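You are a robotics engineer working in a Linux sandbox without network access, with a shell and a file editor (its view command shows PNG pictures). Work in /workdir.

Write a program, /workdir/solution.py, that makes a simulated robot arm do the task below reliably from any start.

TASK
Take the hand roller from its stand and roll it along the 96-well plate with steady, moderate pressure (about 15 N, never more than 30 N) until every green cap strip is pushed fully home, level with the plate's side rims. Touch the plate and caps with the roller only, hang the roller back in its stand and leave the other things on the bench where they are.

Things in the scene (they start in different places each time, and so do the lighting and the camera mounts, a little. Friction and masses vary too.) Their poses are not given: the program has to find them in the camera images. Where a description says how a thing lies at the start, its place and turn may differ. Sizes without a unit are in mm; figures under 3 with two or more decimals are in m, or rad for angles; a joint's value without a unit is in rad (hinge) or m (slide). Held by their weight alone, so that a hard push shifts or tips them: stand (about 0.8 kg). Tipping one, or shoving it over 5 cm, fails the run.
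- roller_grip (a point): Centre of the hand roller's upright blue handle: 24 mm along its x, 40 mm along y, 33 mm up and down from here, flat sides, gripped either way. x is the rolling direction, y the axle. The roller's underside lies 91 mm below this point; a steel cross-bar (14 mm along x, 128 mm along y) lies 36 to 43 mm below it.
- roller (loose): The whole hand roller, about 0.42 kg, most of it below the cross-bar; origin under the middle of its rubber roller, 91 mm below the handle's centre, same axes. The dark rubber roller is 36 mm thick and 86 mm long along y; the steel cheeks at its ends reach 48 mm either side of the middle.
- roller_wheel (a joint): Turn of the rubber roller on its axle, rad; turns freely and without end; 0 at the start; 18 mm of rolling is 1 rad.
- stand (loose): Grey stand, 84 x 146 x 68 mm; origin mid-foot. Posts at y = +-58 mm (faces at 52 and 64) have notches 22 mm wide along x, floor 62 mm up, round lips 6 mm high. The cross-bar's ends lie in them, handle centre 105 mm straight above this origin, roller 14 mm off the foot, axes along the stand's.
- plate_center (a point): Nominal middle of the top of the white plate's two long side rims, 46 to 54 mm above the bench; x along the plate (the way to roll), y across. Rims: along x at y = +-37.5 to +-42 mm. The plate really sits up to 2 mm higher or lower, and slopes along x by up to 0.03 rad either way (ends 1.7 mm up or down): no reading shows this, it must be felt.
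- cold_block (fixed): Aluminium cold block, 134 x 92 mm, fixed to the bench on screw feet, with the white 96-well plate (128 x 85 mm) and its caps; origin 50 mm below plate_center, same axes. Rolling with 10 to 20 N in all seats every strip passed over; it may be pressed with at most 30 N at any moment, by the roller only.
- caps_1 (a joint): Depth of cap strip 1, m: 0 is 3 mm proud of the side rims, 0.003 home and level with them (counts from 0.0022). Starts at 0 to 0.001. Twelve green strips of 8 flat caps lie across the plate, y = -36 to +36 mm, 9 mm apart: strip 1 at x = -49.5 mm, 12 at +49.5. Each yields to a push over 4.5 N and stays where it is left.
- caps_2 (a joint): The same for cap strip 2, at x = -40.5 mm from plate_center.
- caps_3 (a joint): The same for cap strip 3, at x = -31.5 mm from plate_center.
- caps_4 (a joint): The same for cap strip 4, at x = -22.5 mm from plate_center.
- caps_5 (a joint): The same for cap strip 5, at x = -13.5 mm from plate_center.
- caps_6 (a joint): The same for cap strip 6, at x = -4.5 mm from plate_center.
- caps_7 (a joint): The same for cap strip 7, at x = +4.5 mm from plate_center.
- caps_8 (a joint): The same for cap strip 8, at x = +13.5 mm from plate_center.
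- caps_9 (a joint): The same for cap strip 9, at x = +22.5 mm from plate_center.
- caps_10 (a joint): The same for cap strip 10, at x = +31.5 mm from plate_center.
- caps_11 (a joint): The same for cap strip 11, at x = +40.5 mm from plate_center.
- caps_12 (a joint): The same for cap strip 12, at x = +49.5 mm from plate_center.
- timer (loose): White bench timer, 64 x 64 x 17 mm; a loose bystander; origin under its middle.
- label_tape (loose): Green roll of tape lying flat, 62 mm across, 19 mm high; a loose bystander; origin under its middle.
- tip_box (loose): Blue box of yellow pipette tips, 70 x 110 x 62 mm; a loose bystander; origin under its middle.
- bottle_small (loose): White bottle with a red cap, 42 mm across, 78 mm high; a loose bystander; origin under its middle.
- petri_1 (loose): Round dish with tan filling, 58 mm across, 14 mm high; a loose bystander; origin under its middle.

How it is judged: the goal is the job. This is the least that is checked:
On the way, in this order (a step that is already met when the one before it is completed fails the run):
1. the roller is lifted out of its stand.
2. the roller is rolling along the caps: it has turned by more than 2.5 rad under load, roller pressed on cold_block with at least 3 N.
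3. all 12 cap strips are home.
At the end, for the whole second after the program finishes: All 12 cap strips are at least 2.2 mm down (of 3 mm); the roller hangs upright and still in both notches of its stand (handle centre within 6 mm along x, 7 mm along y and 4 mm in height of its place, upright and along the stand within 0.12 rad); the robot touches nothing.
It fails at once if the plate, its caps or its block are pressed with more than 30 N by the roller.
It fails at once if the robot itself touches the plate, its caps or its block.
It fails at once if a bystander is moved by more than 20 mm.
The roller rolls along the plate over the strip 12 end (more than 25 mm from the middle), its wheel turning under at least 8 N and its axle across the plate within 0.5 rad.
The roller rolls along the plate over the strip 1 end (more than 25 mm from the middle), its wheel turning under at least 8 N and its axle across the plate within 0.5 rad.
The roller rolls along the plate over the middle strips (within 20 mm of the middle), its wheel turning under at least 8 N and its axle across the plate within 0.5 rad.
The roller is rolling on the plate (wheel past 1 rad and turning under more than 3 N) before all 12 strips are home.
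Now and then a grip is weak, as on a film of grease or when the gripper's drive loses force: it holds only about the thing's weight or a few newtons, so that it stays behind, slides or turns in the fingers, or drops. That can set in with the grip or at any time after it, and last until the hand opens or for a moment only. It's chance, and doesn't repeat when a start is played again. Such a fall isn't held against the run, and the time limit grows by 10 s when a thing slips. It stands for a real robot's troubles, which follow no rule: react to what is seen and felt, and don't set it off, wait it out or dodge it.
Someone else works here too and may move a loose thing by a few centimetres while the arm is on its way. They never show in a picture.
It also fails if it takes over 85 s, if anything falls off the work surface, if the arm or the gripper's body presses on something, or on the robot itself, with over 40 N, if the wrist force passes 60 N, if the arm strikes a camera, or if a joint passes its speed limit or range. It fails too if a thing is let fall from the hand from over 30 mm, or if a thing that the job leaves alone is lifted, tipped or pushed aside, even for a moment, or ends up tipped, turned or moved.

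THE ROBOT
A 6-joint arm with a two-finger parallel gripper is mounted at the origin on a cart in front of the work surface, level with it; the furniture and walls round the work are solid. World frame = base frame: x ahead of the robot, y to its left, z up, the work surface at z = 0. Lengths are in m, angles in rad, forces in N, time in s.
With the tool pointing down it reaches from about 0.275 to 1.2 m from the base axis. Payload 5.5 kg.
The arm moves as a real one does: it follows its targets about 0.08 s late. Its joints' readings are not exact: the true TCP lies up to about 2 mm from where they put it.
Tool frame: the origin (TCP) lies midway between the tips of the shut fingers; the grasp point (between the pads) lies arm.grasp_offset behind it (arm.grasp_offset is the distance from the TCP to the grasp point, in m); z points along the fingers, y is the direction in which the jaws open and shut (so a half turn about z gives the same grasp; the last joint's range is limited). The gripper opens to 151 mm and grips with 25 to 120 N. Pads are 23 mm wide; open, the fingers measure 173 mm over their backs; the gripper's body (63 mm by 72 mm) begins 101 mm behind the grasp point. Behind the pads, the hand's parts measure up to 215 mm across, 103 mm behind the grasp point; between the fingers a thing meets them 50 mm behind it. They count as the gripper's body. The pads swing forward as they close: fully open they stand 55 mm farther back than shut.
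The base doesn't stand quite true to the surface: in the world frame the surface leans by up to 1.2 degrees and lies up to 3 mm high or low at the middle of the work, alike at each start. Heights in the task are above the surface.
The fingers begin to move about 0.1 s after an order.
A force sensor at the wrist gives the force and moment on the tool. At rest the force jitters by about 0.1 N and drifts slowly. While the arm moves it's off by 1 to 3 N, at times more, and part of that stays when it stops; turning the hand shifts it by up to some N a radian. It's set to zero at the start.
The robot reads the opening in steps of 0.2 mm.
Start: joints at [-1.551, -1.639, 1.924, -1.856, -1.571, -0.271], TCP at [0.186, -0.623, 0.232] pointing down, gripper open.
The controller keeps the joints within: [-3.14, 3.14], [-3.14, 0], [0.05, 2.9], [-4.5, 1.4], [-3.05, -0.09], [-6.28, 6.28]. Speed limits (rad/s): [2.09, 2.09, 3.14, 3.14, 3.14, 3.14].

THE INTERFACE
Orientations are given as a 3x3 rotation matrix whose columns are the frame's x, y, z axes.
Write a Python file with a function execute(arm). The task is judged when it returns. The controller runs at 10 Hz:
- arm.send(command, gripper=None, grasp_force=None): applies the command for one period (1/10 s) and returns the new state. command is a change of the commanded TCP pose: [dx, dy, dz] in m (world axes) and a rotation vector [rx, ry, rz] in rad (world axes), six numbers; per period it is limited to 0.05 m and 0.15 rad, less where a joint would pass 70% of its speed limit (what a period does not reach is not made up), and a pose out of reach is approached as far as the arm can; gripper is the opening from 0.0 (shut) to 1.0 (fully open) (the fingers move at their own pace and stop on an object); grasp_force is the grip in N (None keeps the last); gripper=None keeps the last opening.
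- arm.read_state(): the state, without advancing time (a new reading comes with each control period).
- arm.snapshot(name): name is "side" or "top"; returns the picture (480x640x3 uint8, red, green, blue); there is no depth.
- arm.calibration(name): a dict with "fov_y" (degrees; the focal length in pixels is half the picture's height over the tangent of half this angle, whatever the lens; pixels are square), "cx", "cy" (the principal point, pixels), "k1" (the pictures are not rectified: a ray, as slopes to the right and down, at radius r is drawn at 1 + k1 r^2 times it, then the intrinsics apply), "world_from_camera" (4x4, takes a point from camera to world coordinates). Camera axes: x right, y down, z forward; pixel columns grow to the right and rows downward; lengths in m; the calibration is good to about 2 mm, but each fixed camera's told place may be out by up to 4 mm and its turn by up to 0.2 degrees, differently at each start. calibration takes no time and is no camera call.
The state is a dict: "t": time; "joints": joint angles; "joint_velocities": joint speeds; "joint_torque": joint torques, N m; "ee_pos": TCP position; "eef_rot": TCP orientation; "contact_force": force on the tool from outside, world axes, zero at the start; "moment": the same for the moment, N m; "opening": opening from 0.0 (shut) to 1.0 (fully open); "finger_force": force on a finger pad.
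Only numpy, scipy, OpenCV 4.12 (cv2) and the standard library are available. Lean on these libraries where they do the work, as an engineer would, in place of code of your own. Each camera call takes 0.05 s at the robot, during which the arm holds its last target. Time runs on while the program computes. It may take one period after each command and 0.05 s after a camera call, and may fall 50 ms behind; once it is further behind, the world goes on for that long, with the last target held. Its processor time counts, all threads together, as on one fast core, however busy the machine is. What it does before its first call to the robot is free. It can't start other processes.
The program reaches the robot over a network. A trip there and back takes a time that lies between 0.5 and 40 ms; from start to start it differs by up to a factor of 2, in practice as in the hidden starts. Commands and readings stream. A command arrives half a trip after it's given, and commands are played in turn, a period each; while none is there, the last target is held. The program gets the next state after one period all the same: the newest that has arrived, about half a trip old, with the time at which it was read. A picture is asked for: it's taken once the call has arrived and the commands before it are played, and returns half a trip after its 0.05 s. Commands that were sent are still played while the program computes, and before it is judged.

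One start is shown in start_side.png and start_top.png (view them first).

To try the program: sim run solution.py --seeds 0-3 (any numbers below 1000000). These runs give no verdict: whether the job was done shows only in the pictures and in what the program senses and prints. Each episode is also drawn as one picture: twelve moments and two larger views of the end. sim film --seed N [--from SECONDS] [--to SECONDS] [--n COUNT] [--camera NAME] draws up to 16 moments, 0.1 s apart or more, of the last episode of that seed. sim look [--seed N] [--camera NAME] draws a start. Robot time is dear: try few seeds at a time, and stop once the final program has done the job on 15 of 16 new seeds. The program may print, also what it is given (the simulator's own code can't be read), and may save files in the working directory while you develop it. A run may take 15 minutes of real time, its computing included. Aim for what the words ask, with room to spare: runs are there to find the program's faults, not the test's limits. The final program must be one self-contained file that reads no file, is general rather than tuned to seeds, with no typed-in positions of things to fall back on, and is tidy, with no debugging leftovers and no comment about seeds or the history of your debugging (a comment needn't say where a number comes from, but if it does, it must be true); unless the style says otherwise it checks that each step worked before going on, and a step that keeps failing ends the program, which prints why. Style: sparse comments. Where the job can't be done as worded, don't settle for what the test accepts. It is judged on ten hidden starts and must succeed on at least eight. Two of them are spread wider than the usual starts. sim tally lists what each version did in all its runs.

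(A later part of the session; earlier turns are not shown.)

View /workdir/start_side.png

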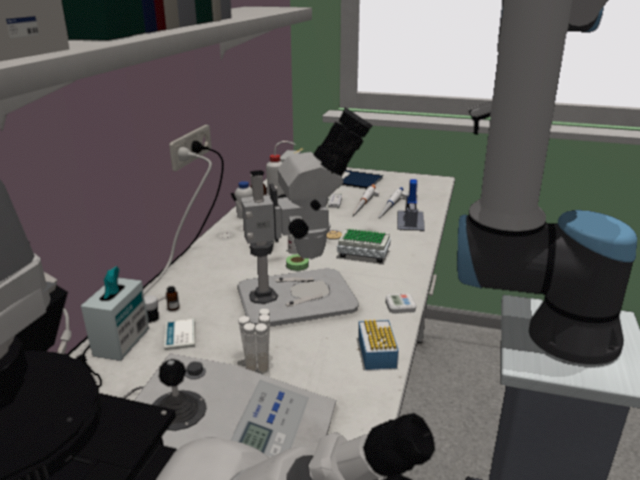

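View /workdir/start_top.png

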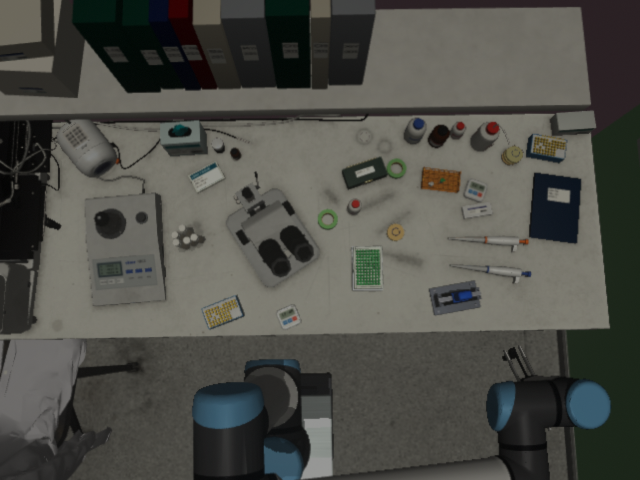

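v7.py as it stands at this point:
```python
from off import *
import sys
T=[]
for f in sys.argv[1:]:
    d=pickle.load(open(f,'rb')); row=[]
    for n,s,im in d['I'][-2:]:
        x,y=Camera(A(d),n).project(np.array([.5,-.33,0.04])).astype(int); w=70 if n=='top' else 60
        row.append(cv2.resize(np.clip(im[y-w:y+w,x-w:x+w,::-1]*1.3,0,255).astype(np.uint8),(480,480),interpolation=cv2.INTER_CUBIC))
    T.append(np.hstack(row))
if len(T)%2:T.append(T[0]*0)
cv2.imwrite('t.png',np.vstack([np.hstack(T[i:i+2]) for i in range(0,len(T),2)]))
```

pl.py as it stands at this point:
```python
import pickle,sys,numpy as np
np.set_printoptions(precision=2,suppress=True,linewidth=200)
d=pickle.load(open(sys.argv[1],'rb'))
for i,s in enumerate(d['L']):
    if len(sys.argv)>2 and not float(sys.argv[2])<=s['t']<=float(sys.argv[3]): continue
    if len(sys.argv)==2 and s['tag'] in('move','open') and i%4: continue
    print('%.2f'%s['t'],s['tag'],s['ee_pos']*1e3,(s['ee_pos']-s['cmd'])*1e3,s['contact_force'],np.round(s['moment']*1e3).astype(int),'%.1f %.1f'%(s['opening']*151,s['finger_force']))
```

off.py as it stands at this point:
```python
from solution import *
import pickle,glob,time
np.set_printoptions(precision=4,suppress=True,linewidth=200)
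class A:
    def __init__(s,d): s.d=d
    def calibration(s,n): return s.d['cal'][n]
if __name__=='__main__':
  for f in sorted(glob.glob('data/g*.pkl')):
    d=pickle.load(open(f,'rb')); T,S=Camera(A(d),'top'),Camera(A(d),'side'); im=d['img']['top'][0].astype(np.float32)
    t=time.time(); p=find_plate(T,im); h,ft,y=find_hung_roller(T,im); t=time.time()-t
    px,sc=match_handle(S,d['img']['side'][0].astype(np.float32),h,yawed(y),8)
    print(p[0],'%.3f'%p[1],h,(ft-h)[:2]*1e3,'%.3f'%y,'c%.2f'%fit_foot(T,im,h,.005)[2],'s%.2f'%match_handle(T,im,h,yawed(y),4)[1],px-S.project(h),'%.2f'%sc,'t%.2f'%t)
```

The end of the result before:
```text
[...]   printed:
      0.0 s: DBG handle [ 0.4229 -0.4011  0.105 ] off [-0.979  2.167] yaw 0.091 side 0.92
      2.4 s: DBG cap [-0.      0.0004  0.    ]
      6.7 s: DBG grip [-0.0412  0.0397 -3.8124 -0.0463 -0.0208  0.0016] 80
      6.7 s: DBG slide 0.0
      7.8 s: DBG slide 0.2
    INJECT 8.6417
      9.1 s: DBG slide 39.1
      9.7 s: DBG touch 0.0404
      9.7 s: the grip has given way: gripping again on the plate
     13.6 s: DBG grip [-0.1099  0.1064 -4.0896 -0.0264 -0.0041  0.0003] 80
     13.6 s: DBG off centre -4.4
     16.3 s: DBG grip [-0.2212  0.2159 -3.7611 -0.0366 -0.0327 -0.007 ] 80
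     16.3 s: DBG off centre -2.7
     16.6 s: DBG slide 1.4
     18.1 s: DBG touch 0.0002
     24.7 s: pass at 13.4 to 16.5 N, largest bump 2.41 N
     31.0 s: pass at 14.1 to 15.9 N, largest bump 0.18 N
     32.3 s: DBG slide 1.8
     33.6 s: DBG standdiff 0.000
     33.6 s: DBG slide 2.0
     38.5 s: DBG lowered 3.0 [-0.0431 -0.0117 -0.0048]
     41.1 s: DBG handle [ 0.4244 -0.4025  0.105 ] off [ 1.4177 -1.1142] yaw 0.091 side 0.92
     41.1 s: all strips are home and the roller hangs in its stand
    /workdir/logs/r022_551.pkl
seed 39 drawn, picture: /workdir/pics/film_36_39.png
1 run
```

```bash
cd /workdir; python3 v7.py logs/r021_858.pkl; python3 pl.py logs/r021_858.pkl 9.2 14;  python3 pl.py logs/r023_928.pkl 31 50 | awk 'NR%3==0'; sim film --seed 38 --from 33 --to 60 --n 16
```

View /workdir/pics/film_35_23.png

View /workdir/t.png

```text
9.24 move<carry [ 552.97 -335.67  159.68] [20.45 -7.55 -0.32] [ 0.7   0.19 -3.74] [-147 -262   -5] 21.8 80.1
9.34 move<carry [ 532.51 -328.1   159.73] [23.08 -8.54 -0.27] [ 0.66  0.1  -4.1 ] [ -97 -174  -11] 21.8 80.1
9.44 move<carry [ 509.7  -319.65  159.82] [24.16 -8.95 -0.18] [ 1.06 -0.12 -2.53] [   2 -344   -7] 24.3 1.3
9.54 move<carry [ 486.09 -311.01  160.04] [23.65 -8.86  0.04] [-2.13 -0.37 -1.54] [-198  206  -16] 24.3 0.3
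9.64 move<carry [ 463.3  -302.64  160.19] [21.58 -8.17  0.19] [-1.94  0.1  -0.53] [-157  220  -20] 24.3 3.3
9.74 move<carry [ 442.69 -294.98  160.16] [17.73 -6.72  0.16] [-1.24 -0.2  -1.88] [-155   37    5] 24.3 1.3
9.84 move<carry [ 426.05 -288.74  160.11] [12.31 -4.64  0.11] [-1.36  0.15 -2.1 ] [-142  102    0] 24.3 1.2
9.94 move<carry [ 415.09 -284.82  160.35] [ 5.44 -2.23  0.35] [-1.25 -0.88  1.39] [-485  158   -1] 18.6 83.5
10.04 rest<carry [ 410.27 -282.9   160.13] [ 0.62 -0.31  0.13] [-1.67  0.21  0.25] [-250  320  -13] 18.6 83.4
10.14 rest<carry [ 409.63 -282.7   160.12] [-0.01 -0.11  0.12] [-0.42 -0.42  0.43] [-359   43    3] 18.6 83.4
10.32 rest<touch_down [ 409.65 -282.71  160.08] [ 0.   -0.12  0.08] [-0.61 -0.46  0.6 ] [-373   74  -13] 18.6 83.4
10.42 rest<touch_down [ 409.65 -282.7   160.07] [ 0.   -0.11  0.07] [-0.65 -0.45  0.55] [-361   79  -10] 18.6 83.4
10.52 rest<touch_down [ 409.65 -282.71  160.07] [ 0.01 -0.11  0.07] [-0.47 -0.37  0.43] [-367   80  -11] 18.6 83.4
10.62 rest<touch_down [ 409.65 -282.7   160.07] [ 0.01 -0.11  0.07] [-0.7  -0.47  0.38] [-368   92  -14] 18.6 83.4
10.72 feel_down<touch_down [ 409.64 -282.68  160.1 ] [-0.   -0.09 -0.3 ] [-0.21 -0.29 -0.71] [-271  -19   -9] 18.6 83.3
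10.82 open<loosen [ 409.53 -282.45  160.15] [-0.11  0.14 -0.25] [-0.36  0.13 -2.82] [-67 -22  -2] 18.6 83.0
10.92 open<loosen [ 409.52 -282.42  160.17] [-0.12  0.17 -0.23] [-0.34  0.35  0.61] [ -9  -7 -12] 27.5 0.0
11.02 move<try_grip [ 409.64 -282.59  160.35] [-0.    0.    0.22] [-0.44  0.44  0.45] [-12   3  10] 27.9 0.0
11.12 move<try_grip [ 409.66 -282.61  160.1 ] [ 0.01 -0.02  0.73] [-0.45  0.46  0.28] [ -9 -11  -2] 27.9 0.0
11.22 move<try_grip [ 409.67 -282.61  159.36] [ 0.02 -0.02  1.19] [0.36 0.26 0.34] [ -29 -184    2] 27.9 0.1
11.32 move<try_grip [ 409.66 -282.61  158.17] [ 0.02 -0.02  1.61] [-0.67  0.48  0.42] [-4 -4 -6] 27.9 0.0
11.42 move<try_grip [ 409.66 -282.61  156.58] [ 0.01 -0.02  1.96] [-0.32  0.38  0.89] [-8 -7 -3] 27.9 0.0
11.52 move<try_grip [ 409.66 -282.61  154.65] [ 0.01 -0.02  2.26] [-0.27  0.22  0.66] [-6 -6  4] 27.9 0.0
11.62 move<try_grip [ 409.66 -282.61  152.44] [ 0.01 -0.02  2.51] [-0.13  0.28  0.71] [-9  3 -4] 27.9 0.0
11.72 move<try_grip [ 409.65 -282.6   149.98] [ 0.01 -0.01  2.7 ] [-0.    0.33  0.55] [-9 15 -4] 27.9 0.0
11.82 move<try_grip [ 409.65 -282.6   147.34] [ 0.01 -0.01  2.84] [0.02 0.37 0.46] [-1  7 -3] 27.9 0.0
11.92 move<try_grip [ 409.65 -282.6   144.57] [ 0.   -0.01  2.93] [-0.23  0.08  0.18] [-10  -6  -6] 27.9 0.0
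12.02 move<try_grip [ 409.65 -282.6   141.72] [ 0.   -0.01  2.96] [-0.45  0.06  0.25] [ -1 -11   6] 27.9 0.0
12.12 move<try_grip [ 409.65 -282.6   138.84] [ 0.   -0.    2.94] [-0.67  0.13 -0.03] [ -1 -10  -3] 27.9 0.0
12.22 move<try_grip [ 409.64 -282.59  135.98] [-0.    0.    2.86] [-0.2   0.57  0.21] [-21 -13   1] 27.9 0.0
12.32 move<try_grip [ 409.64 -282.59  133.21] [-0.    0.    2.73] [-0.71  0.43 -0.18] [ -3 -19  -7] 27.9 0.0
12.42 move<try_grip [ 409.64 -282.58  130.56] [-0.    0.01  2.55] [-0.04  0.23 -0.19] [-3 -6 -3] 27.9 0.0
12.52 move<try_grip [ 409.64 -282.58  128.09] [-0.01  0.01  2.31] [-0.4   0.27  0.6 ] [-9  1 -6] 27.9 0.0
12.62 move<try_grip [ 409.63 -282.58  125.86] [-0.01  0.01  2.02] [-0.29  0.02 -0.01] [-14   5  -3] 27.9 0.0
12.72 move<try_grip [ 409.63 -282.58  123.92] [-0.01  0.01  1.68] [-0.28  0.29  0.35] [-3  8  0] 27.9 0.0
12.82 move<try_grip [ 409.63 -282.57  122.31] [-0.01  0.02  1.28] [-0.07  0.21  0.52] [-5 -2 -6] 27.9 0.0
12.92 move<try_grip [ 409.63 -282.57  121.1 ] [-0.02  0.02  0.83] [-0.55  0.05  0.19] [-1 -7  4] 27.9 0.0
13.02 move<try_grip [ 409.62 -282.57  120.32] [-0.02  0.02  0.32] [-0.19  0.1   0.03] [ 0  0 -9] 27.9 0.0
13.12 rest<try_grip [ 409.63 -282.57  120.02] [-0.01  0.02  0.02] [-0.23  0.26  0.12] [ -4  -4 -10] 27.9 0.0
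13.22 rest<try_grip [ 409.64 -282.58  119.99] [-0.01  0.01 -0.01] [-0.09  0.11  0.02] [-1 -8  0] 27.9 0.0
13.32 rest<try_grip [ 409.64 -282.59  120.  ] [-0.  0.  0.] [-0.19  0.24  0.14] [-7 -4  0] 27.9 0.0
13.42 rest<try_grip [ 409.64 -282.59  120.  ] [-0. -0.  0.] [-0.21  0.13  0.09] [-3 -2  3] 27.9 0.0
13.52 close<try_grip [ 409.64 -282.59  120.  ] [-0. -0.  0.] [-0.23  0.14 -0.01] [-4 -8 -3] 27.9 0.0
13.62 close<try_grip [ 409.64 -282.59  120.  ] [-0. -0.  0.] [-0.27  0.1   0.19] [-14 -12  -2] 17.6 0.0
13.72 close<try_grip [ 409.64 -282.59  120.  ] [-0.  0.  0.] [-0.21  0.09 -0.02] [ -5 -10   3] 1.7 0.0
13.82 close<try_grip [ 409.64 -282.59  120.  ] [-0. -0.  0.] [-0.22  0.25  0.04] [-2 -6  2] 0.0 0.0
13.92 close<try_grip [ 409.64 -282.59  120.  ] [-0. -0.  0.] [-0.19  0.13  0.21] [-16   3   5] 0.0 0.0
31.49 move<reach [ 189.13 -621.2   231.76] [-5.17 -2.77  0.43] [-1.34  0.03  0.53] [-51 151   7] 27.7 0.0
31.79 move<reach [ 217.27 -606.01  229.34] [-14.13  -7.68   1.21] [-1.39 -0.64 -0.77] [-115  -35   31] 57.9 0.0
32.09 move<reach [ 270.06 -577.51  224.81] [-19.87 -10.88   1.73] [-0.31 -0.21 -0.27] [-216 -368    7] 57.9 0.0
32.39 move<reach [ 337.46 -541.07  219.06] [-22.54 -12.4    2.01] [ 0.16 -0.39  0.36] [-333 -760  -12] 57.9 0.0
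32.69 move<reach [ 409.61 -502.04  212.86] [-22.12 -12.21   1.99] [ 0.43 -0.18  0.13] [ -485 -1172   -13] 57.9 0.0
32.99 move<reach [ 476.6  -465.71  207.03] [-18.61 -10.27   1.64] [ 0.9  -0.27 -0.41] [ -598 -1517   -37] 57.9 0.0
33.29 move<reach [ 528.54 -437.47  202.44] [-12.01  -6.58   0.95] [ 1.06 -0.58  0.04] [ -695 -1802   -45] 57.9 0.0
33.59 move<reach [ 555.55 -422.72  199.98] [-2.31 -1.21 -0.02] [ 1.49 -0.02 -1.1 ] [ -745 -1961   -63] 57.9 0.0
33.89 rest<reach [ 557.88 -421.5   199.98] [ 0.02  0.01 -0.02] [ 0.95  0.11 -0.35] [ -789 -1813     5] 57.9 0.0
34.19 move<pick_up_and_hang [ 558.07 -421.71  183.2 ] [ 0.21 -0.2  15.36] [ 0.36 -0.11  0.56] [ -740 -1714    11] 57.9 0.0
34.49 move<pick_up_and_hang [ 557.98 -421.62  124.36] [ 0.12 -0.11 20.85] [ 1.04  0.04 -0.74] [ -792 -1815     5] 57.9 0.0
34.79 move<pick_up_and_hang [ 557.75 -421.41   66.41] [-0.11  0.1  11.14] [ 0.08  0.04 -1.55] [ -822 -1915    10] 57.9 0.0
35.09 rest<pick_up_and_hang [ 557.76 -421.42   50.96] [-0.1   0.09 -0.15] [ 1.11 -0.19 -0.58] [ -794 -1817    11] 57.9 0.0
35.39 move<pick_up_and_hang [ 557.33 -421.31   50.37] [ 0.51 -0.26  0.72] [ 0.87 -0.08 -0.24] [ -778 -1816    -5] 57.9 0.0
35.69 move<pick_up_and_hang [ 555.06 -420.3    47.2 ] [ 1.02 -0.45  1.41] [ 0.83  0.08 -0.48] [ -789 -1833    17] 57.9 0.0
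35.99 move<pick_up_and_hang [ 551.39 -418.71   42.1 ] [ 1.35 -0.59  1.88] [ 1.09 -0.1  -0.25] [ -777 -1814    -8] 57.9 0.0
36.29 move<pick_up_and_hang [ 546.87 -416.74   35.8 ] [ 1.52 -0.66  2.11] [ 0.79 -0.35 -0.77] [ -794 -1832    11] 57.9 0.0
36.59 move<pick_up_and_hang [ 542.01 -414.63   29.03] [ 1.52 -0.66  2.11] [ 0.87 -0.15 -0.56] [ -782 -1805     1] 57.9 0.0
36.89 move<pick_up_and_hang [ 537.33 -412.6    22.52] [ 1.36 -0.59  1.89] [ 1.01  0.23 -0.51] [ -780 -1811   -14] 57.9 0.0
37.19 move<pick_up_and_hang [ 533.36 -410.87   16.99] [ 1.03 -0.44  1.45] [ 1.05  0.06 -0.67] [ -782 -1824     4] 57.9 0.0
37.49 move<pick_up_and_hang [ 530.61 -409.68   13.17] [ 0.54 -0.23  0.77] [ 0.59 -0.37 -0.26] [ -771 -1809    13] 57.9 0.0
37.79 rest<pick_up_and_hang [ 529.59 -409.23   11.75] [-0.    0.01  0.01] [ 0.46  0.18 -0.25] [ -774 -1798    13] 57.9 0.0
38.09 close<pick_up_and_hang [ 529.59 -409.24   11.74] [-0.  0. -0.] [ 0.58  0.   -0.42] [ -777 -1807    12] 57.9 0.0
38.39 close<pick_up_and_hang [ 530.01 -409.84   12.58] [ 0.42 -0.6   0.85] [ 2.62 -1.34 12.62] [  6 434  22] 35.4 125.4
38.69 move<pick_up_and_hang [ 529.62 -409.22   14.16] [ 0.03  0.02 -2.32] [ 0.85  0.02 -4.75] [-1260 -2930     1] 35.2 124.1
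38.99 move<pick_up_and_hang [ 529.61 -409.18   21.86] [ 0.02  0.06 -2.53] [ 1.07  0.13 -4.27] [-1286 -2907    21] 35.2 124.1
39.29 rest<pick_up_and_hang [ 529.64 -409.22   26.48] [ 0.05  0.03 -0.26] [ 1.01 -0.43 -4.13] [-1278 -2901    16] 35.2 124.1
39.59 rest<pick_up_and_hang [ 529.6  -409.18   26.51] [ 0.01  0.07 -0.23] [ 0.94 -0.38 -4.17] [-1287 -2922    25] 35.2 124.1
39.89 move<pick_up_and_hang [ 529.42 -409.     37.57] [ -0.17   0.24 -10.81] [ 0.96 -0.12 -5.61] [-1331 -3048    16] 35.2 124.1
40.19 move<pick_up_and_hang [ 529.57 -409.15   81.06] [ -0.02   0.1  -17.81] [ 0.2  -0.17 -5.28] [-1302 -2977    17] 35.2 124.1
40.49 move<pick_up_and_hang [ 529.69 -409.26  138.6 ] [  0.1   -0.02 -17.97] [ 1.    0.57 -4.49] [-1271 -2903    10] 35.2 124.1
40.79 move<pick_up_and_hang [ 529.75 -409.32  188.53] [  0.16  -0.08 -11.32] [ 0.78 -0.27 -3.26] [-1239 -2818    12] 35.2 124.1
41.09 move<reach [ 529.76 -409.32  209.6 ] [ 0.28  0.13 -0.4 ] [ 1.15  0.12 -3.63] [-1235 -2859     3] 35.2 124.1
41.39 move<reach [ 528.58 -411.05  209.63] [ 0.75  1.29 -0.37] [ 0.96 -0.04 -4.61] [-1278 -2872     1] 35.2 124.1
41.69 move<reach [ 525.72 -416.05  209.65] [ 1.24  2.19 -0.35] [ 0.98 -0.27 -4.47] [-1262 -2577     1] 35.2 124.2
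41.99 move<reach [ 521.38 -423.66  209.68] [ 1.62  2.92 -0.32] [ 0.47 -0.44 -4.18] [-1249 -2120    -7] 35.2 124.2
42.29 move<reach [ 515.87 -433.32  209.69] [ 1.89  3.47 -0.31] [ 0.61 -0.16 -3.39] [-1199 -1486    -5] 35.2 124.2
42.59 move<reach [ 509.5  -444.45  209.69] [ 2.06  3.86 -0.31] [ 0.91 -0.14 -3.57] [-1129  -747   -23] 35.2 124.2
42.89 move<reach [ 502.62 -456.49  209.66] [ 2.13  4.08 -0.34] [ 0.99 -0.34 -3.52] [-1012    85   -27] 35.2 124.3
43.19 move<reach [ 495.54 -468.9   209.61] [ 2.11  4.13 -0.39] [-0.03  0.24 -3.75] [-855  940  -38] 35.2 124.3
43.49 move<reach [ 488.58 -481.11  209.54] [ 2.    3.99 -0.46] [-0.22 -0.2  -3.28] [-659 1742  -46] 35.2 124.3
43.79 move<reach [ 482.07 -492.57  209.49] [ 1.8   3.68 -0.51] [-0.63  0.15 -3.89] [-473 2476  -57] 35.2 124.3
44.09 move<reach [ 476.31 -502.72  209.45] [ 1.51  3.18 -0.55] [-0.39  0.19 -3.47] [-297 3052  -58] 35.2 124.4
44.39 move<reach [ 471.61 -511.    209.45] [ 1.11  2.48 -0.55] [ 0.2   0.53 -3.63] [-140 3480  -62] 35.2 124.4
44.69 move<reach [ 468.29 -516.85  209.46] [ 0.6   1.59 -0.54] [ 0.1   0.46 -4.2 ] [ -30 3767  -55] 35.2 124.4
44.99 move<reach [ 466.67 -519.68  209.45] [-0.    0.54 -0.55] [-0.66  0.1  -3.66] [  14 3916  -66] 35.2 124.5
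45.29 rest<reach [ 466.57 -519.96  209.55] [-0.11  0.26 -0.45] [-0.38  0.4  -3.38] [  29 3873  -60] 35.2 124.5
45.59 move<lower_into_stand [ 466.59 -520.04  209.13] [-0.09  0.18  2.02] [-0.39  0.17 -2.88] [   5 3741  -82] 35.2 124.5
45.89 move<lower_into_stand [ 466.58 -520.04  189.6 ] [-0.1   0.18  8.49] [-0.56 -0.01 -4.03] [  20 3875  -70] 35.2 124.5
46.19 rest<lower_into_stand [ 466.56 -519.79  170.74] [-0.12  0.43 -0.26] [-0.65  0.15 -4.19] [  25 4014  -46] 35.2 124.5
46.49 feel_down<lower_into_stand [ 466.58 -519.99  170.37] [-0.09  0.23  0.77] [-0.15  0.13 -3.37] [  16 3809  -79] 35.2 124.5
46.79 feel_down<lower_into_stand [ 466.58 -519.96  166.31] [-0.1   0.26  0.91] [-0.22 -0.02 -3.18] [  19 3875  -56] 35.2 124.5
47.09 feel_down<lower_into_stand [ 466.58 -519.95  162.11] [-0.1   0.27  0.91] [-0.36  0.42 -3.5 ] [  24 3874  -58] 35.2 124.5
47.39 feel_down<lower_into_stand [ 466.58 -519.95  157.91] [-0.1   0.27  0.91] [-0.16  0.22 -3.52] [  25 3866  -63] 35.2 124.5
47.69 feel_down<lower_into_stand [ 466.58 -519.95  153.71] [-0.1   0.27  0.91] [-0.5   0.29 -3.62] [  18 3882  -62] 35.2 124.5
47.99 move<lower_into_stand [ 466.57 -519.93  149.62] [-0.1   0.29  0.3 ] [-0.12  0.15 -3.68] [  33 3911  -51] 35.2 124.5
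48.29 move<lower_into_stand [ 466.58 -520.    144.08] [-0.1   0.23  2.79] [-0.62  0.07 -3.41] [  29 3849  -65] 35.2 124.5
48.59 move<lower_into_stand [ 466.58 -519.96  132.93] [-0.1   0.26  3.22] [-0.48  0.04 -4.04] [  28 3885  -68] 35.2 124.5
48.89 move<lower_into_stand [ 467.09 -520.91  124.71] [ 0.41 -0.69  3.04] [-1.59  4.96 20.68] [  -60 -3630  1398] 35.2 126.3
49.19 rest<lower_into_stand [ 467.   -520.75  126.78] [-0.09  0.17 -0.34] [-0.3   0.31 -3.57] [  36 3853  -62] 35.2 124.5
49.49 move<hang [ 466.98 -520.58  128.43] [-0.11  0.34 -3.18] [-0.6   0.31 -4.2 ] [  41 3964  -45] 35.2 124.5
49.79 move<lower_into_stand [ 467.41 -520.7   135.63] [-1.98 -0.12 -0.48] [-1.27  0.16 -3.36] [   8 3899  -85] 35.2 124.5
picture: /workdir/pics/part_1_38.png
```

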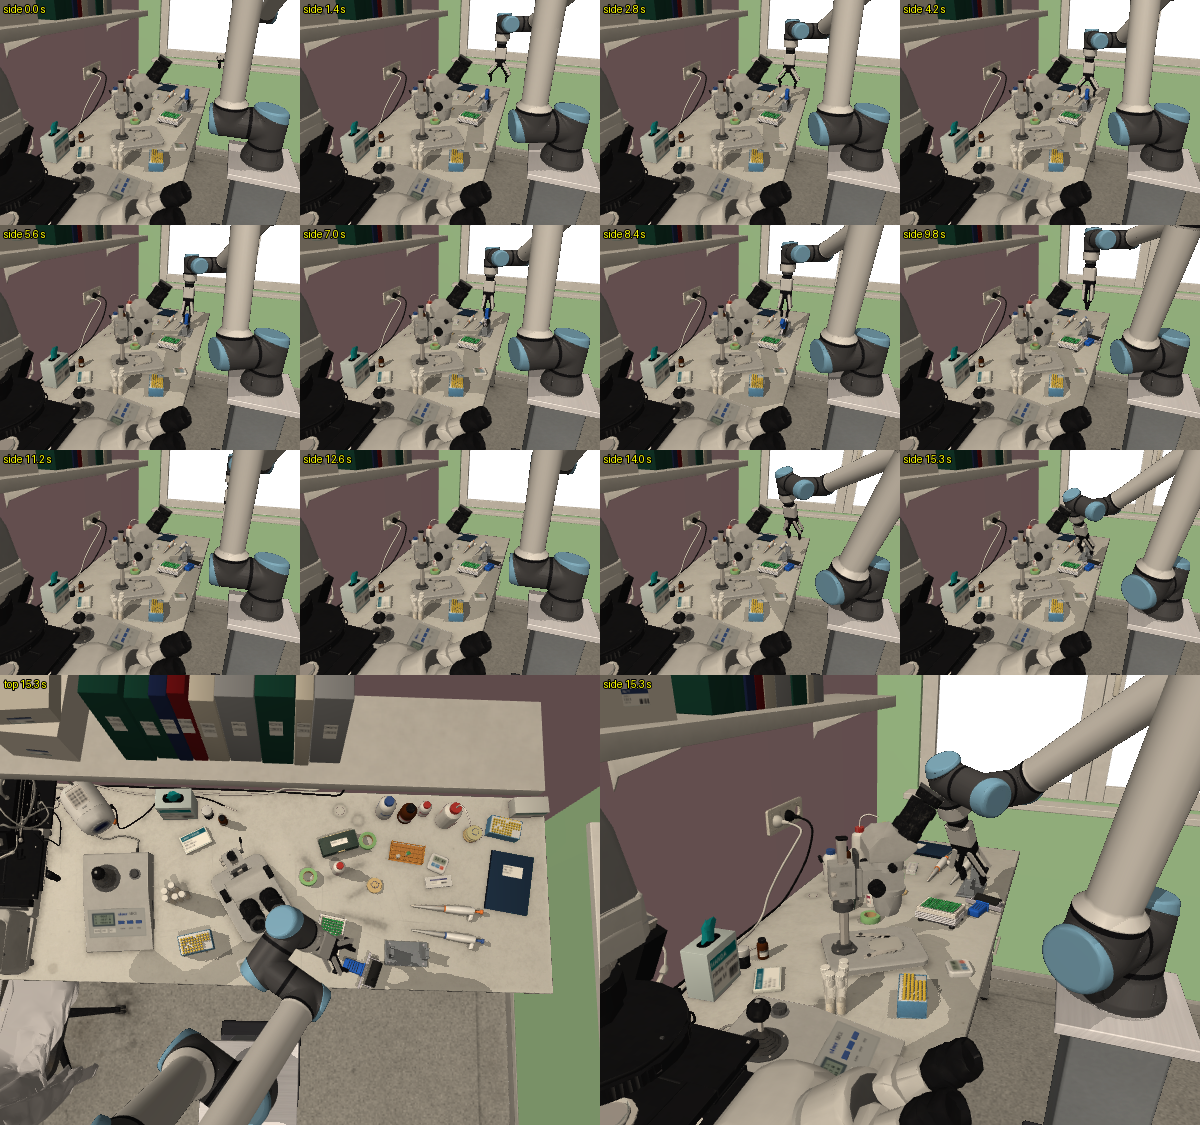

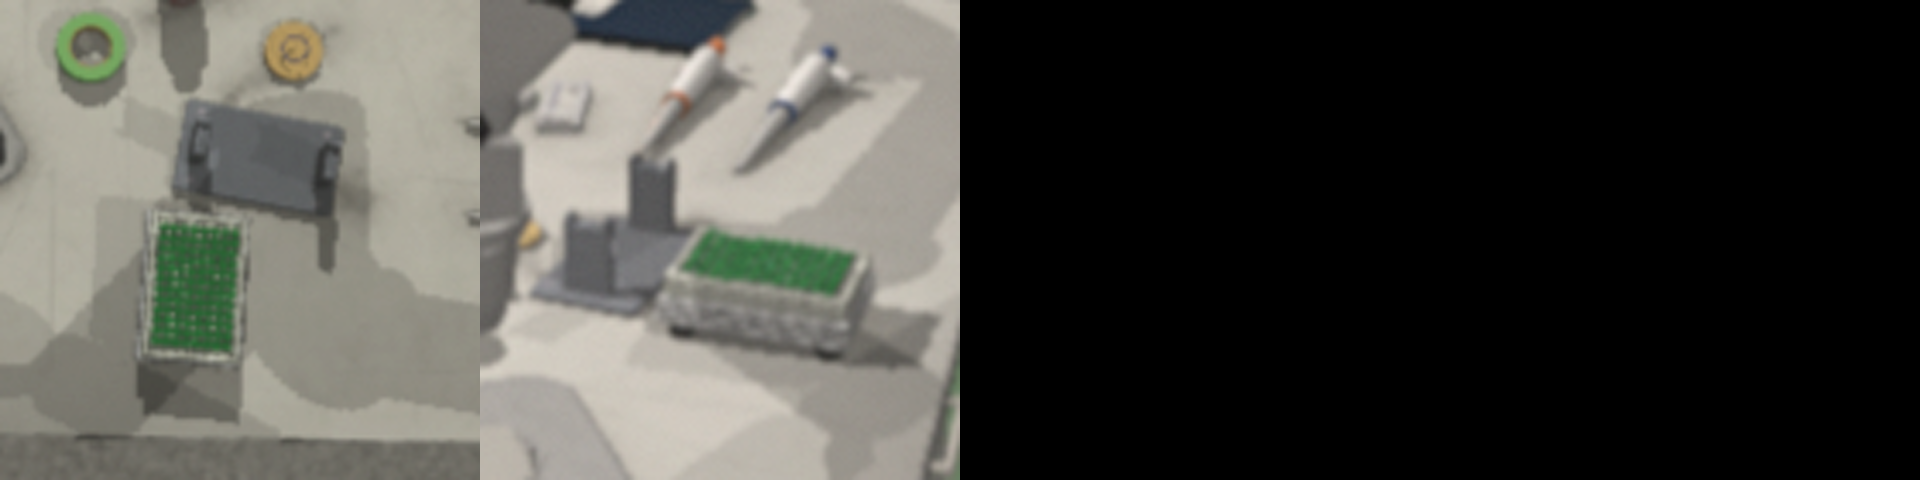

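View /workdir/pics/part_1_38.png

```bash
cd /workdir; cat > c5.py <<'E'
from off import *
import sys
d=pickle.load(open(sys.argv[1],'rb')); T=[]
for n,s,im in d['I']:
    if s['t']<float(sys.argv[2]):continue
    x,y=Camera(A(d),n).project(np.array([.48,-.42,0.06])).astype(int); w=50
    im=cv2.resize(np.clip(im[y-w:y+w,x-w:x+w,::-1]*1.3,0,255).astype(np.uint8),(450,450),interpolation=cv2.INTER_CUBIC); cv2.putText(im,'%.1f'%s['t'],(5,20),0,.7,(0,255,255),2); T.append(im)
T=T[:8]
while len(T)%4:T.append(T[0]*0)
cv2.imwrite('t.png',np.vstack([np.hstack(T[i:i+4]) for i in range(0,len(T),4)]))
E
python3 c5.py logs/r023_928.pkl 30; python3 pl.py logs/r023_928.pkl 37.9 38.9;python3 pl.py logs/r023_928.pkl 48.5 58 | awk 'NR%2==0'
```

View /workdir/t.png

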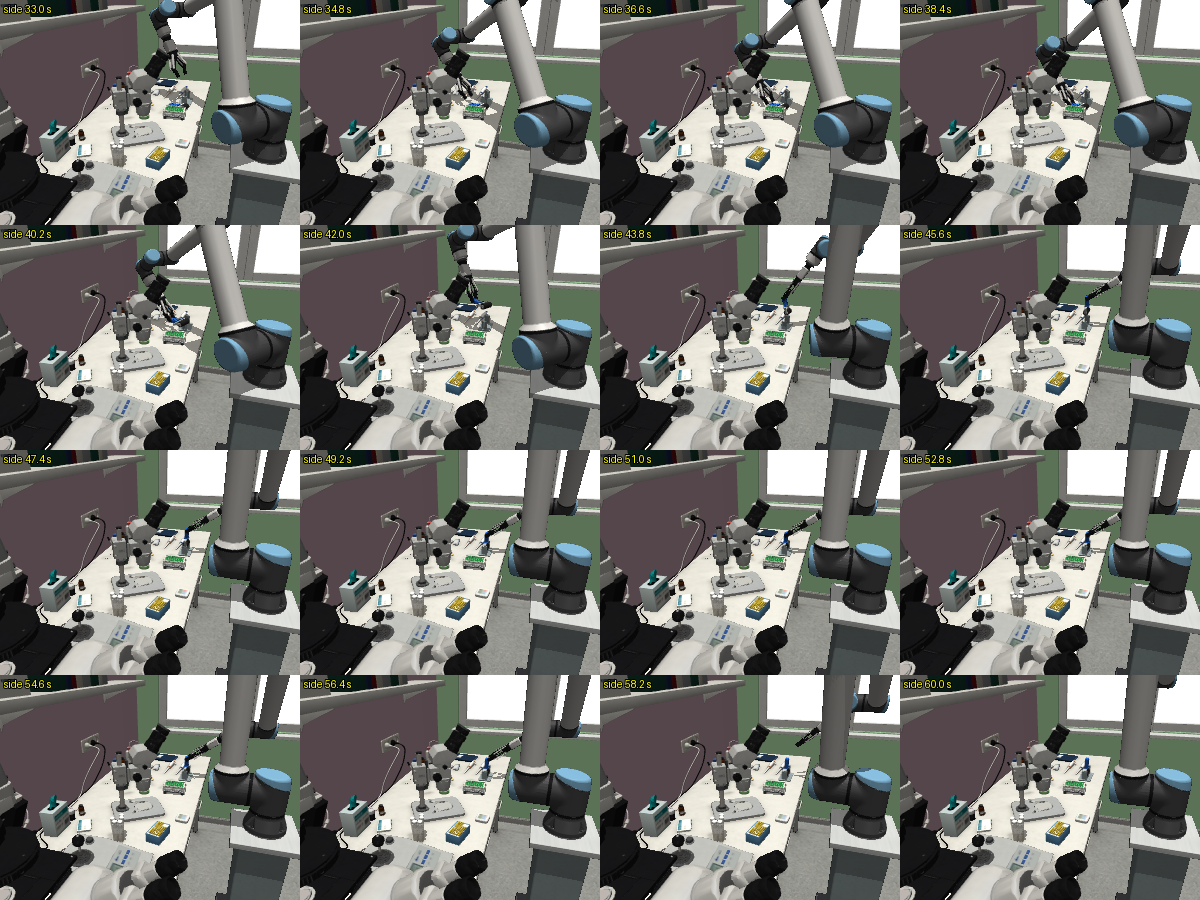

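```text
37.99 rest<pick_up_and_hang [ 529.59 -409.24   11.74] [-0.  0.  0.] [ 0.66 -0.24 -0.29] [ -777 -1804     1] 57.9 0.0
38.09 close<pick_up_and_hang [ 529.59 -409.24   11.74] [-0.  0. -0.] [ 0.58  0.   -0.42] [ -777 -1807    12] 57.9 0.0
38.19 close<pick_up_and_hang [ 529.59 -409.24   11.74] [ 0.  0. -0.] [ 0.57 -0.11 -0.37] [ -776 -1803    12] 46.3 0.0
38.29 close<pick_up_and_hang [ 530.01 -409.85   12.58] [ 0.42 -0.61  0.84] [ 1.27 -0.34  9.98] [-36 233 -20] 35.4 124.9
38.39 close<pick_up_and_hang [ 530.01 -409.84   12.58] [ 0.42 -0.6   0.85] [ 2.62 -1.34 12.62] [  6 434  22] 35.4 125.4
38.49 move<pick_up_and_hang [ 530.   -409.83   12.65] [ 0.41 -0.58  0.27] [ 2.26 -1.62  8.82] [-472 -286  168] 35.4 125.0
38.59 move<pick_up_and_hang [ 529.85 -409.69   12.98] [ 0.26 -0.44 -1.1 ] [ 1.75 -2.47 -0.29] [-1550 -2056   500] 35.2 124.0
38.69 move<pick_up_and_hang [ 529.62 -409.22   14.16] [ 0.03  0.02 -2.32] [ 0.85  0.02 -4.75] [-1260 -2930     1] 35.2 124.1
38.79 move<pick_up_and_hang [ 529.57 -409.15   16.43] [-0.02  0.09 -2.8 ] [ 0.64  0.15 -4.31] [-1285 -2930    10] 35.2 124.1
38.89 move<pick_up_and_hang [ 529.59 -409.17   19.15] [ 0.    0.07 -2.84] [ 0.79 -0.46 -4.32] [-1285 -2913    14] 35.2 124.1
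48.69 move<lower_into_stand [ 466.57 -519.95  129.16] [-0.1   0.27  2.87] [-0.74  0.31 -3.97] [  15 3909  -62] 35.2 124.5
48.89 move<lower_into_stand [ 467.09 -520.91  124.71] [ 0.41 -0.69  3.04] [-1.59  4.96 20.68] [  -60 -3630  1398] 35.2 126.3
49.09 feel_down<lower_into_stand [ 466.99 -520.92  126.2 ] [-0.1  -0.   -0.91] [-0.29  0.73 -3.28] [  67 3819  -15] 35.2 124.5
49.29 rest<lower_into_stand [ 466.99 -520.66  126.76] [-0.1   0.25 -0.36] [-0.42  0.47 -3.92] [  36 3880  -52] 35.2 124.5
49.49 move<hang [ 466.98 -520.58  128.43] [-0.11  0.34 -3.18] [-0.6   0.31 -4.2 ] [  41 3964  -45] 35.2 124.5
49.69 move<hang [ 467.   -520.69  134.22] [-0.09  0.22 -1.89] [-0.56  0.36 -3.2 ] [   9 3813  -64] 35.2 124.5
49.89 move<lower_into_stand [ 469.4  -520.36  135.77] [-2.28 -0.12 -0.34] [-0.79  0.13 -4.12] [  27 3897  -57] 35.2 124.5
50.09 rest<lower_into_stand [ 471.58 -519.94  135.7 ] [-0.09  0.3  -0.41] [-0.53  0.53 -3.93] [  47 3882  -58] 35.2 124.5
50.29 move<lower_into_stand [ 471.58 -520.    135.54] [-0.09  0.24  0.55] [-0.67  0.54 -3.5 ] [  36 3839  -67] 35.2 124.5
50.49 move<lower_into_stand [ 471.58 -520.03  131.56] [-0.1   0.21  3.  ] [ 0.05  0.57 -3.4 ] [  25 3837  -64] 35.2 124.5
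50.69 move<lower_into_stand [ 471.82 -520.3   125.1 ] [ 0.14 -0.06  2.98] [-1.43  3.43 13.75] [  -82 -1431   940] 35.2 125.8
50.89 feel_down<lower_into_stand [ 471.72 -520.3   126.48] [-0.1  -0.   -1.02] [-0.31  0.38 -3.42] [  72 3803    2] 35.2 124.5
51.09 rest<lower_into_stand [ 471.72 -520.05  127.14] [-0.1   0.25 -0.36] [-0.29  0.25 -3.84] [  22 3872  -57] 35.2 124.5
51.29 move<hang [ 471.71 -519.97  128.74] [-0.11  0.33 -3.06] [-0.26  0.22 -4.24] [  30 3951  -58] 35.2 124.5
51.49 move<hang [ 471.72 -520.07  134.28] [-0.1   0.22 -1.83] [-0.7   0.24 -3.61] [  19 3808  -67] 35.2 124.5
51.69 move<lower_into_stand [ 469.7  -520.02  135.75] [ 2.95  0.24 -0.37] [-0.19  0.43 -3.94] [  28 3831  -56] 35.2 124.5
51.89 move<lower_into_stand [ 463.31 -519.96  135.71] [ 1.64  0.25 -0.4 ] [-0.84  0.34 -3.78] [  23 3930  -61] 35.2 124.5
52.09 rest<lower_into_stand [ 461.56 -519.98  135.74] [-0.12  0.22 -0.37] [-0.43  0.33 -3.54] [  27 3885  -54] 35.2 124.5
52.29 move<lower_into_stand [ 461.58 -519.97  135.55] [-0.1   0.24  0.56] [-0.53  0.15 -3.35] [  18 3837  -56] 35.2 124.5
52.49 move<lower_into_stand [ 461.58 -520.    131.56] [-0.09  0.21  3.01] [-1.18  0.93 -3.08] [  62 3702   52] 35.2 124.5
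52.69 move<lower_into_stand [ 461.82 -519.95  126.29] [-0.29  0.79 -5.08] [ 0.06  1.13 -6.51] [ 155 4158   37] 35.2 124.4
52.89 feel_down<lower_into_stand [ 462.02 -520.58  130.23] [-0.09  0.16  0.46] [-0.37  0.42 -3.7 ] [  30 3854  -57] 35.2 124.4
53.09 feel_down<lower_into_stand [ 462.01 -520.47  128.54] [-0.1   0.27  0.38] [-0.72  0.25 -3.94] [  30 3888  -62] 35.2 124.4
53.29 feel_down<lower_into_stand [ 462.01 -520.47  126.94] [-0.1   0.27  0.37] [-0.39  0.3  -3.77] [  23 3881  -58] 35.2 124.4
53.49 feel_down<lower_into_stand [ 462.12 -520.59  125.58] [0.01 0.15 0.61] [-0.42  1.33  1.48] [  35 2227  202] 35.2 124.8
53.69 rest<lower_into_stand [ 462.16 -520.86  125.49] [ 0.05 -0.12  0.13] [ 0.41 -0.21  0.56] [-355 2329 -190] 35.2 124.7
53.89 move<hang [ 462.12 -520.79  125.62] [ 0.01 -0.05 -0.87] [ 0.23 -0.35 -1.2 ] [-252 3020 -262] 35.2 124.5
54.09 move<hang [ 462.01 -520.43  128.95] [-0.1   0.31 -3.38] [-0.42  0.29 -3.85] [  29 3904  -58] 35.2 124.5
54.29 move<hang [ 462.02 -520.52  134.53] [-0.09  0.22 -1.59] [-0.66 -0.08 -3.16] [  20 3809  -70] 35.2 124.5
54.49 move<lower_into_stand [ 464.41 -520.27  135.77] [-2.27 -0.04 -0.34] [-0.66  0.08 -3.76] [  28 3891  -52] 35.2 124.5
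54.69 rest<lower_into_stand [ 466.59 -519.92  135.7 ] [-0.09  0.3  -0.41] [-0.67  0.02 -3.67] [  15 3870  -56] 35.2 124.5
54.89 move<lower_into_stand [ 466.58 -519.98  135.55] [-0.09  0.24  0.55] [-0.41 -0.29 -3.35] [  17 3825  -74] 35.2 124.5
55.09 move<lower_into_stand [ 466.58 -520.02  131.56] [-0.09  0.21  3.  ] [-0.51  0.2  -3.49] [  24 3846  -69] 35.2 124.5
55.29 move<lower_into_stand [ 466.81 -520.26  125.06] [ 0.13 -0.04  2.94] [-1.91  2.96 13.8 ] [  -86 -1367   925] 35.2 125.8
55.49 feel_down<lower_into_stand [ 466.72 -520.25  126.43] [-0.09  0.01 -1.03] [-0.13  0.55 -3.61] [  78 3797    0] 35.2 124.5
55.69 rest<lower_into_stand [ 466.71 -520.01  127.1 ] [-0.1   0.25 -0.36] [-0.35  0.09 -3.97] [  27 3871  -70] 35.2 124.5
55.89 open<hang [ 466.79 -520.12  127.29] [-0.02  0.14 -0.17] [-0.37  0.2   0.43] [  31 2629  -47] 46.9 0.0
56.09 move<pick_up_and_hang [ 466.44 -520.24  127.64] [ 1.39  0.02 -1.05] [-0.23  0.47 -0.11] [  43 2642  -38] 60.1 0.0
56.29 move<pick_up_and_hang [ 459.78 -520.12  132.22] [ 5.93  0.1  -4.31] [-0.11  0.23 -0.11] [  58 2643  -37] 60.1 0.0
56.49 move<pick_up_and_hang [ 445.9  -520.19  142.04] [ 7.09 -0.03 -5.02] [-0.23  0.03  0.44] [  28 2640  -36] 60.1 0.0
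56.69 move<pick_up_and_hang [ 432.21 -520.25  151.73] [ 4.6  -0.12 -3.18] [-0.84  0.01  0.47] [  41 2638  -38] 60.1 0.0
56.89 open<withdraw [ 426.06 -520.27  156.12] [ 0.21 -0.15 -0.02] [-1.03  0.17  0.17] [  41 2642  -48] 60.1 0.0
57.09 move<withdraw [ 425.83 -519.91  161.53] [-0.02  0.21 -9.65] [-0.12  0.49 -0.87] [  51 2850  -16] 60.1 0.0
57.29 move<withdraw [ 425.84 -520.09  186.89] [ -0.01   0.03 -15.26] [ 0.11  0.24 -0.  ] [  55 2691  -28] 60.1 0.0
57.49 move<withdraw [ 425.85 -520.3   217.21] [ -0.01  -0.18 -10.6 ] [-0.4   0.3   1.26] [  33 2526  -52] 60.1 0.0
57.69 move<reach [ 425.61 -520.39  231.71] [ 0.97  0.25 -0.3 ] [-0.76  0.39  0.99] [  48 2538  -36] 60.1 0.0
57.89 move<reach [ 420.58 -522.25  231.86] [ 5.02  2.28 -0.15] [-0.39  0.65 -0.64] [  58 2638   -4] 60.1 0.0
```

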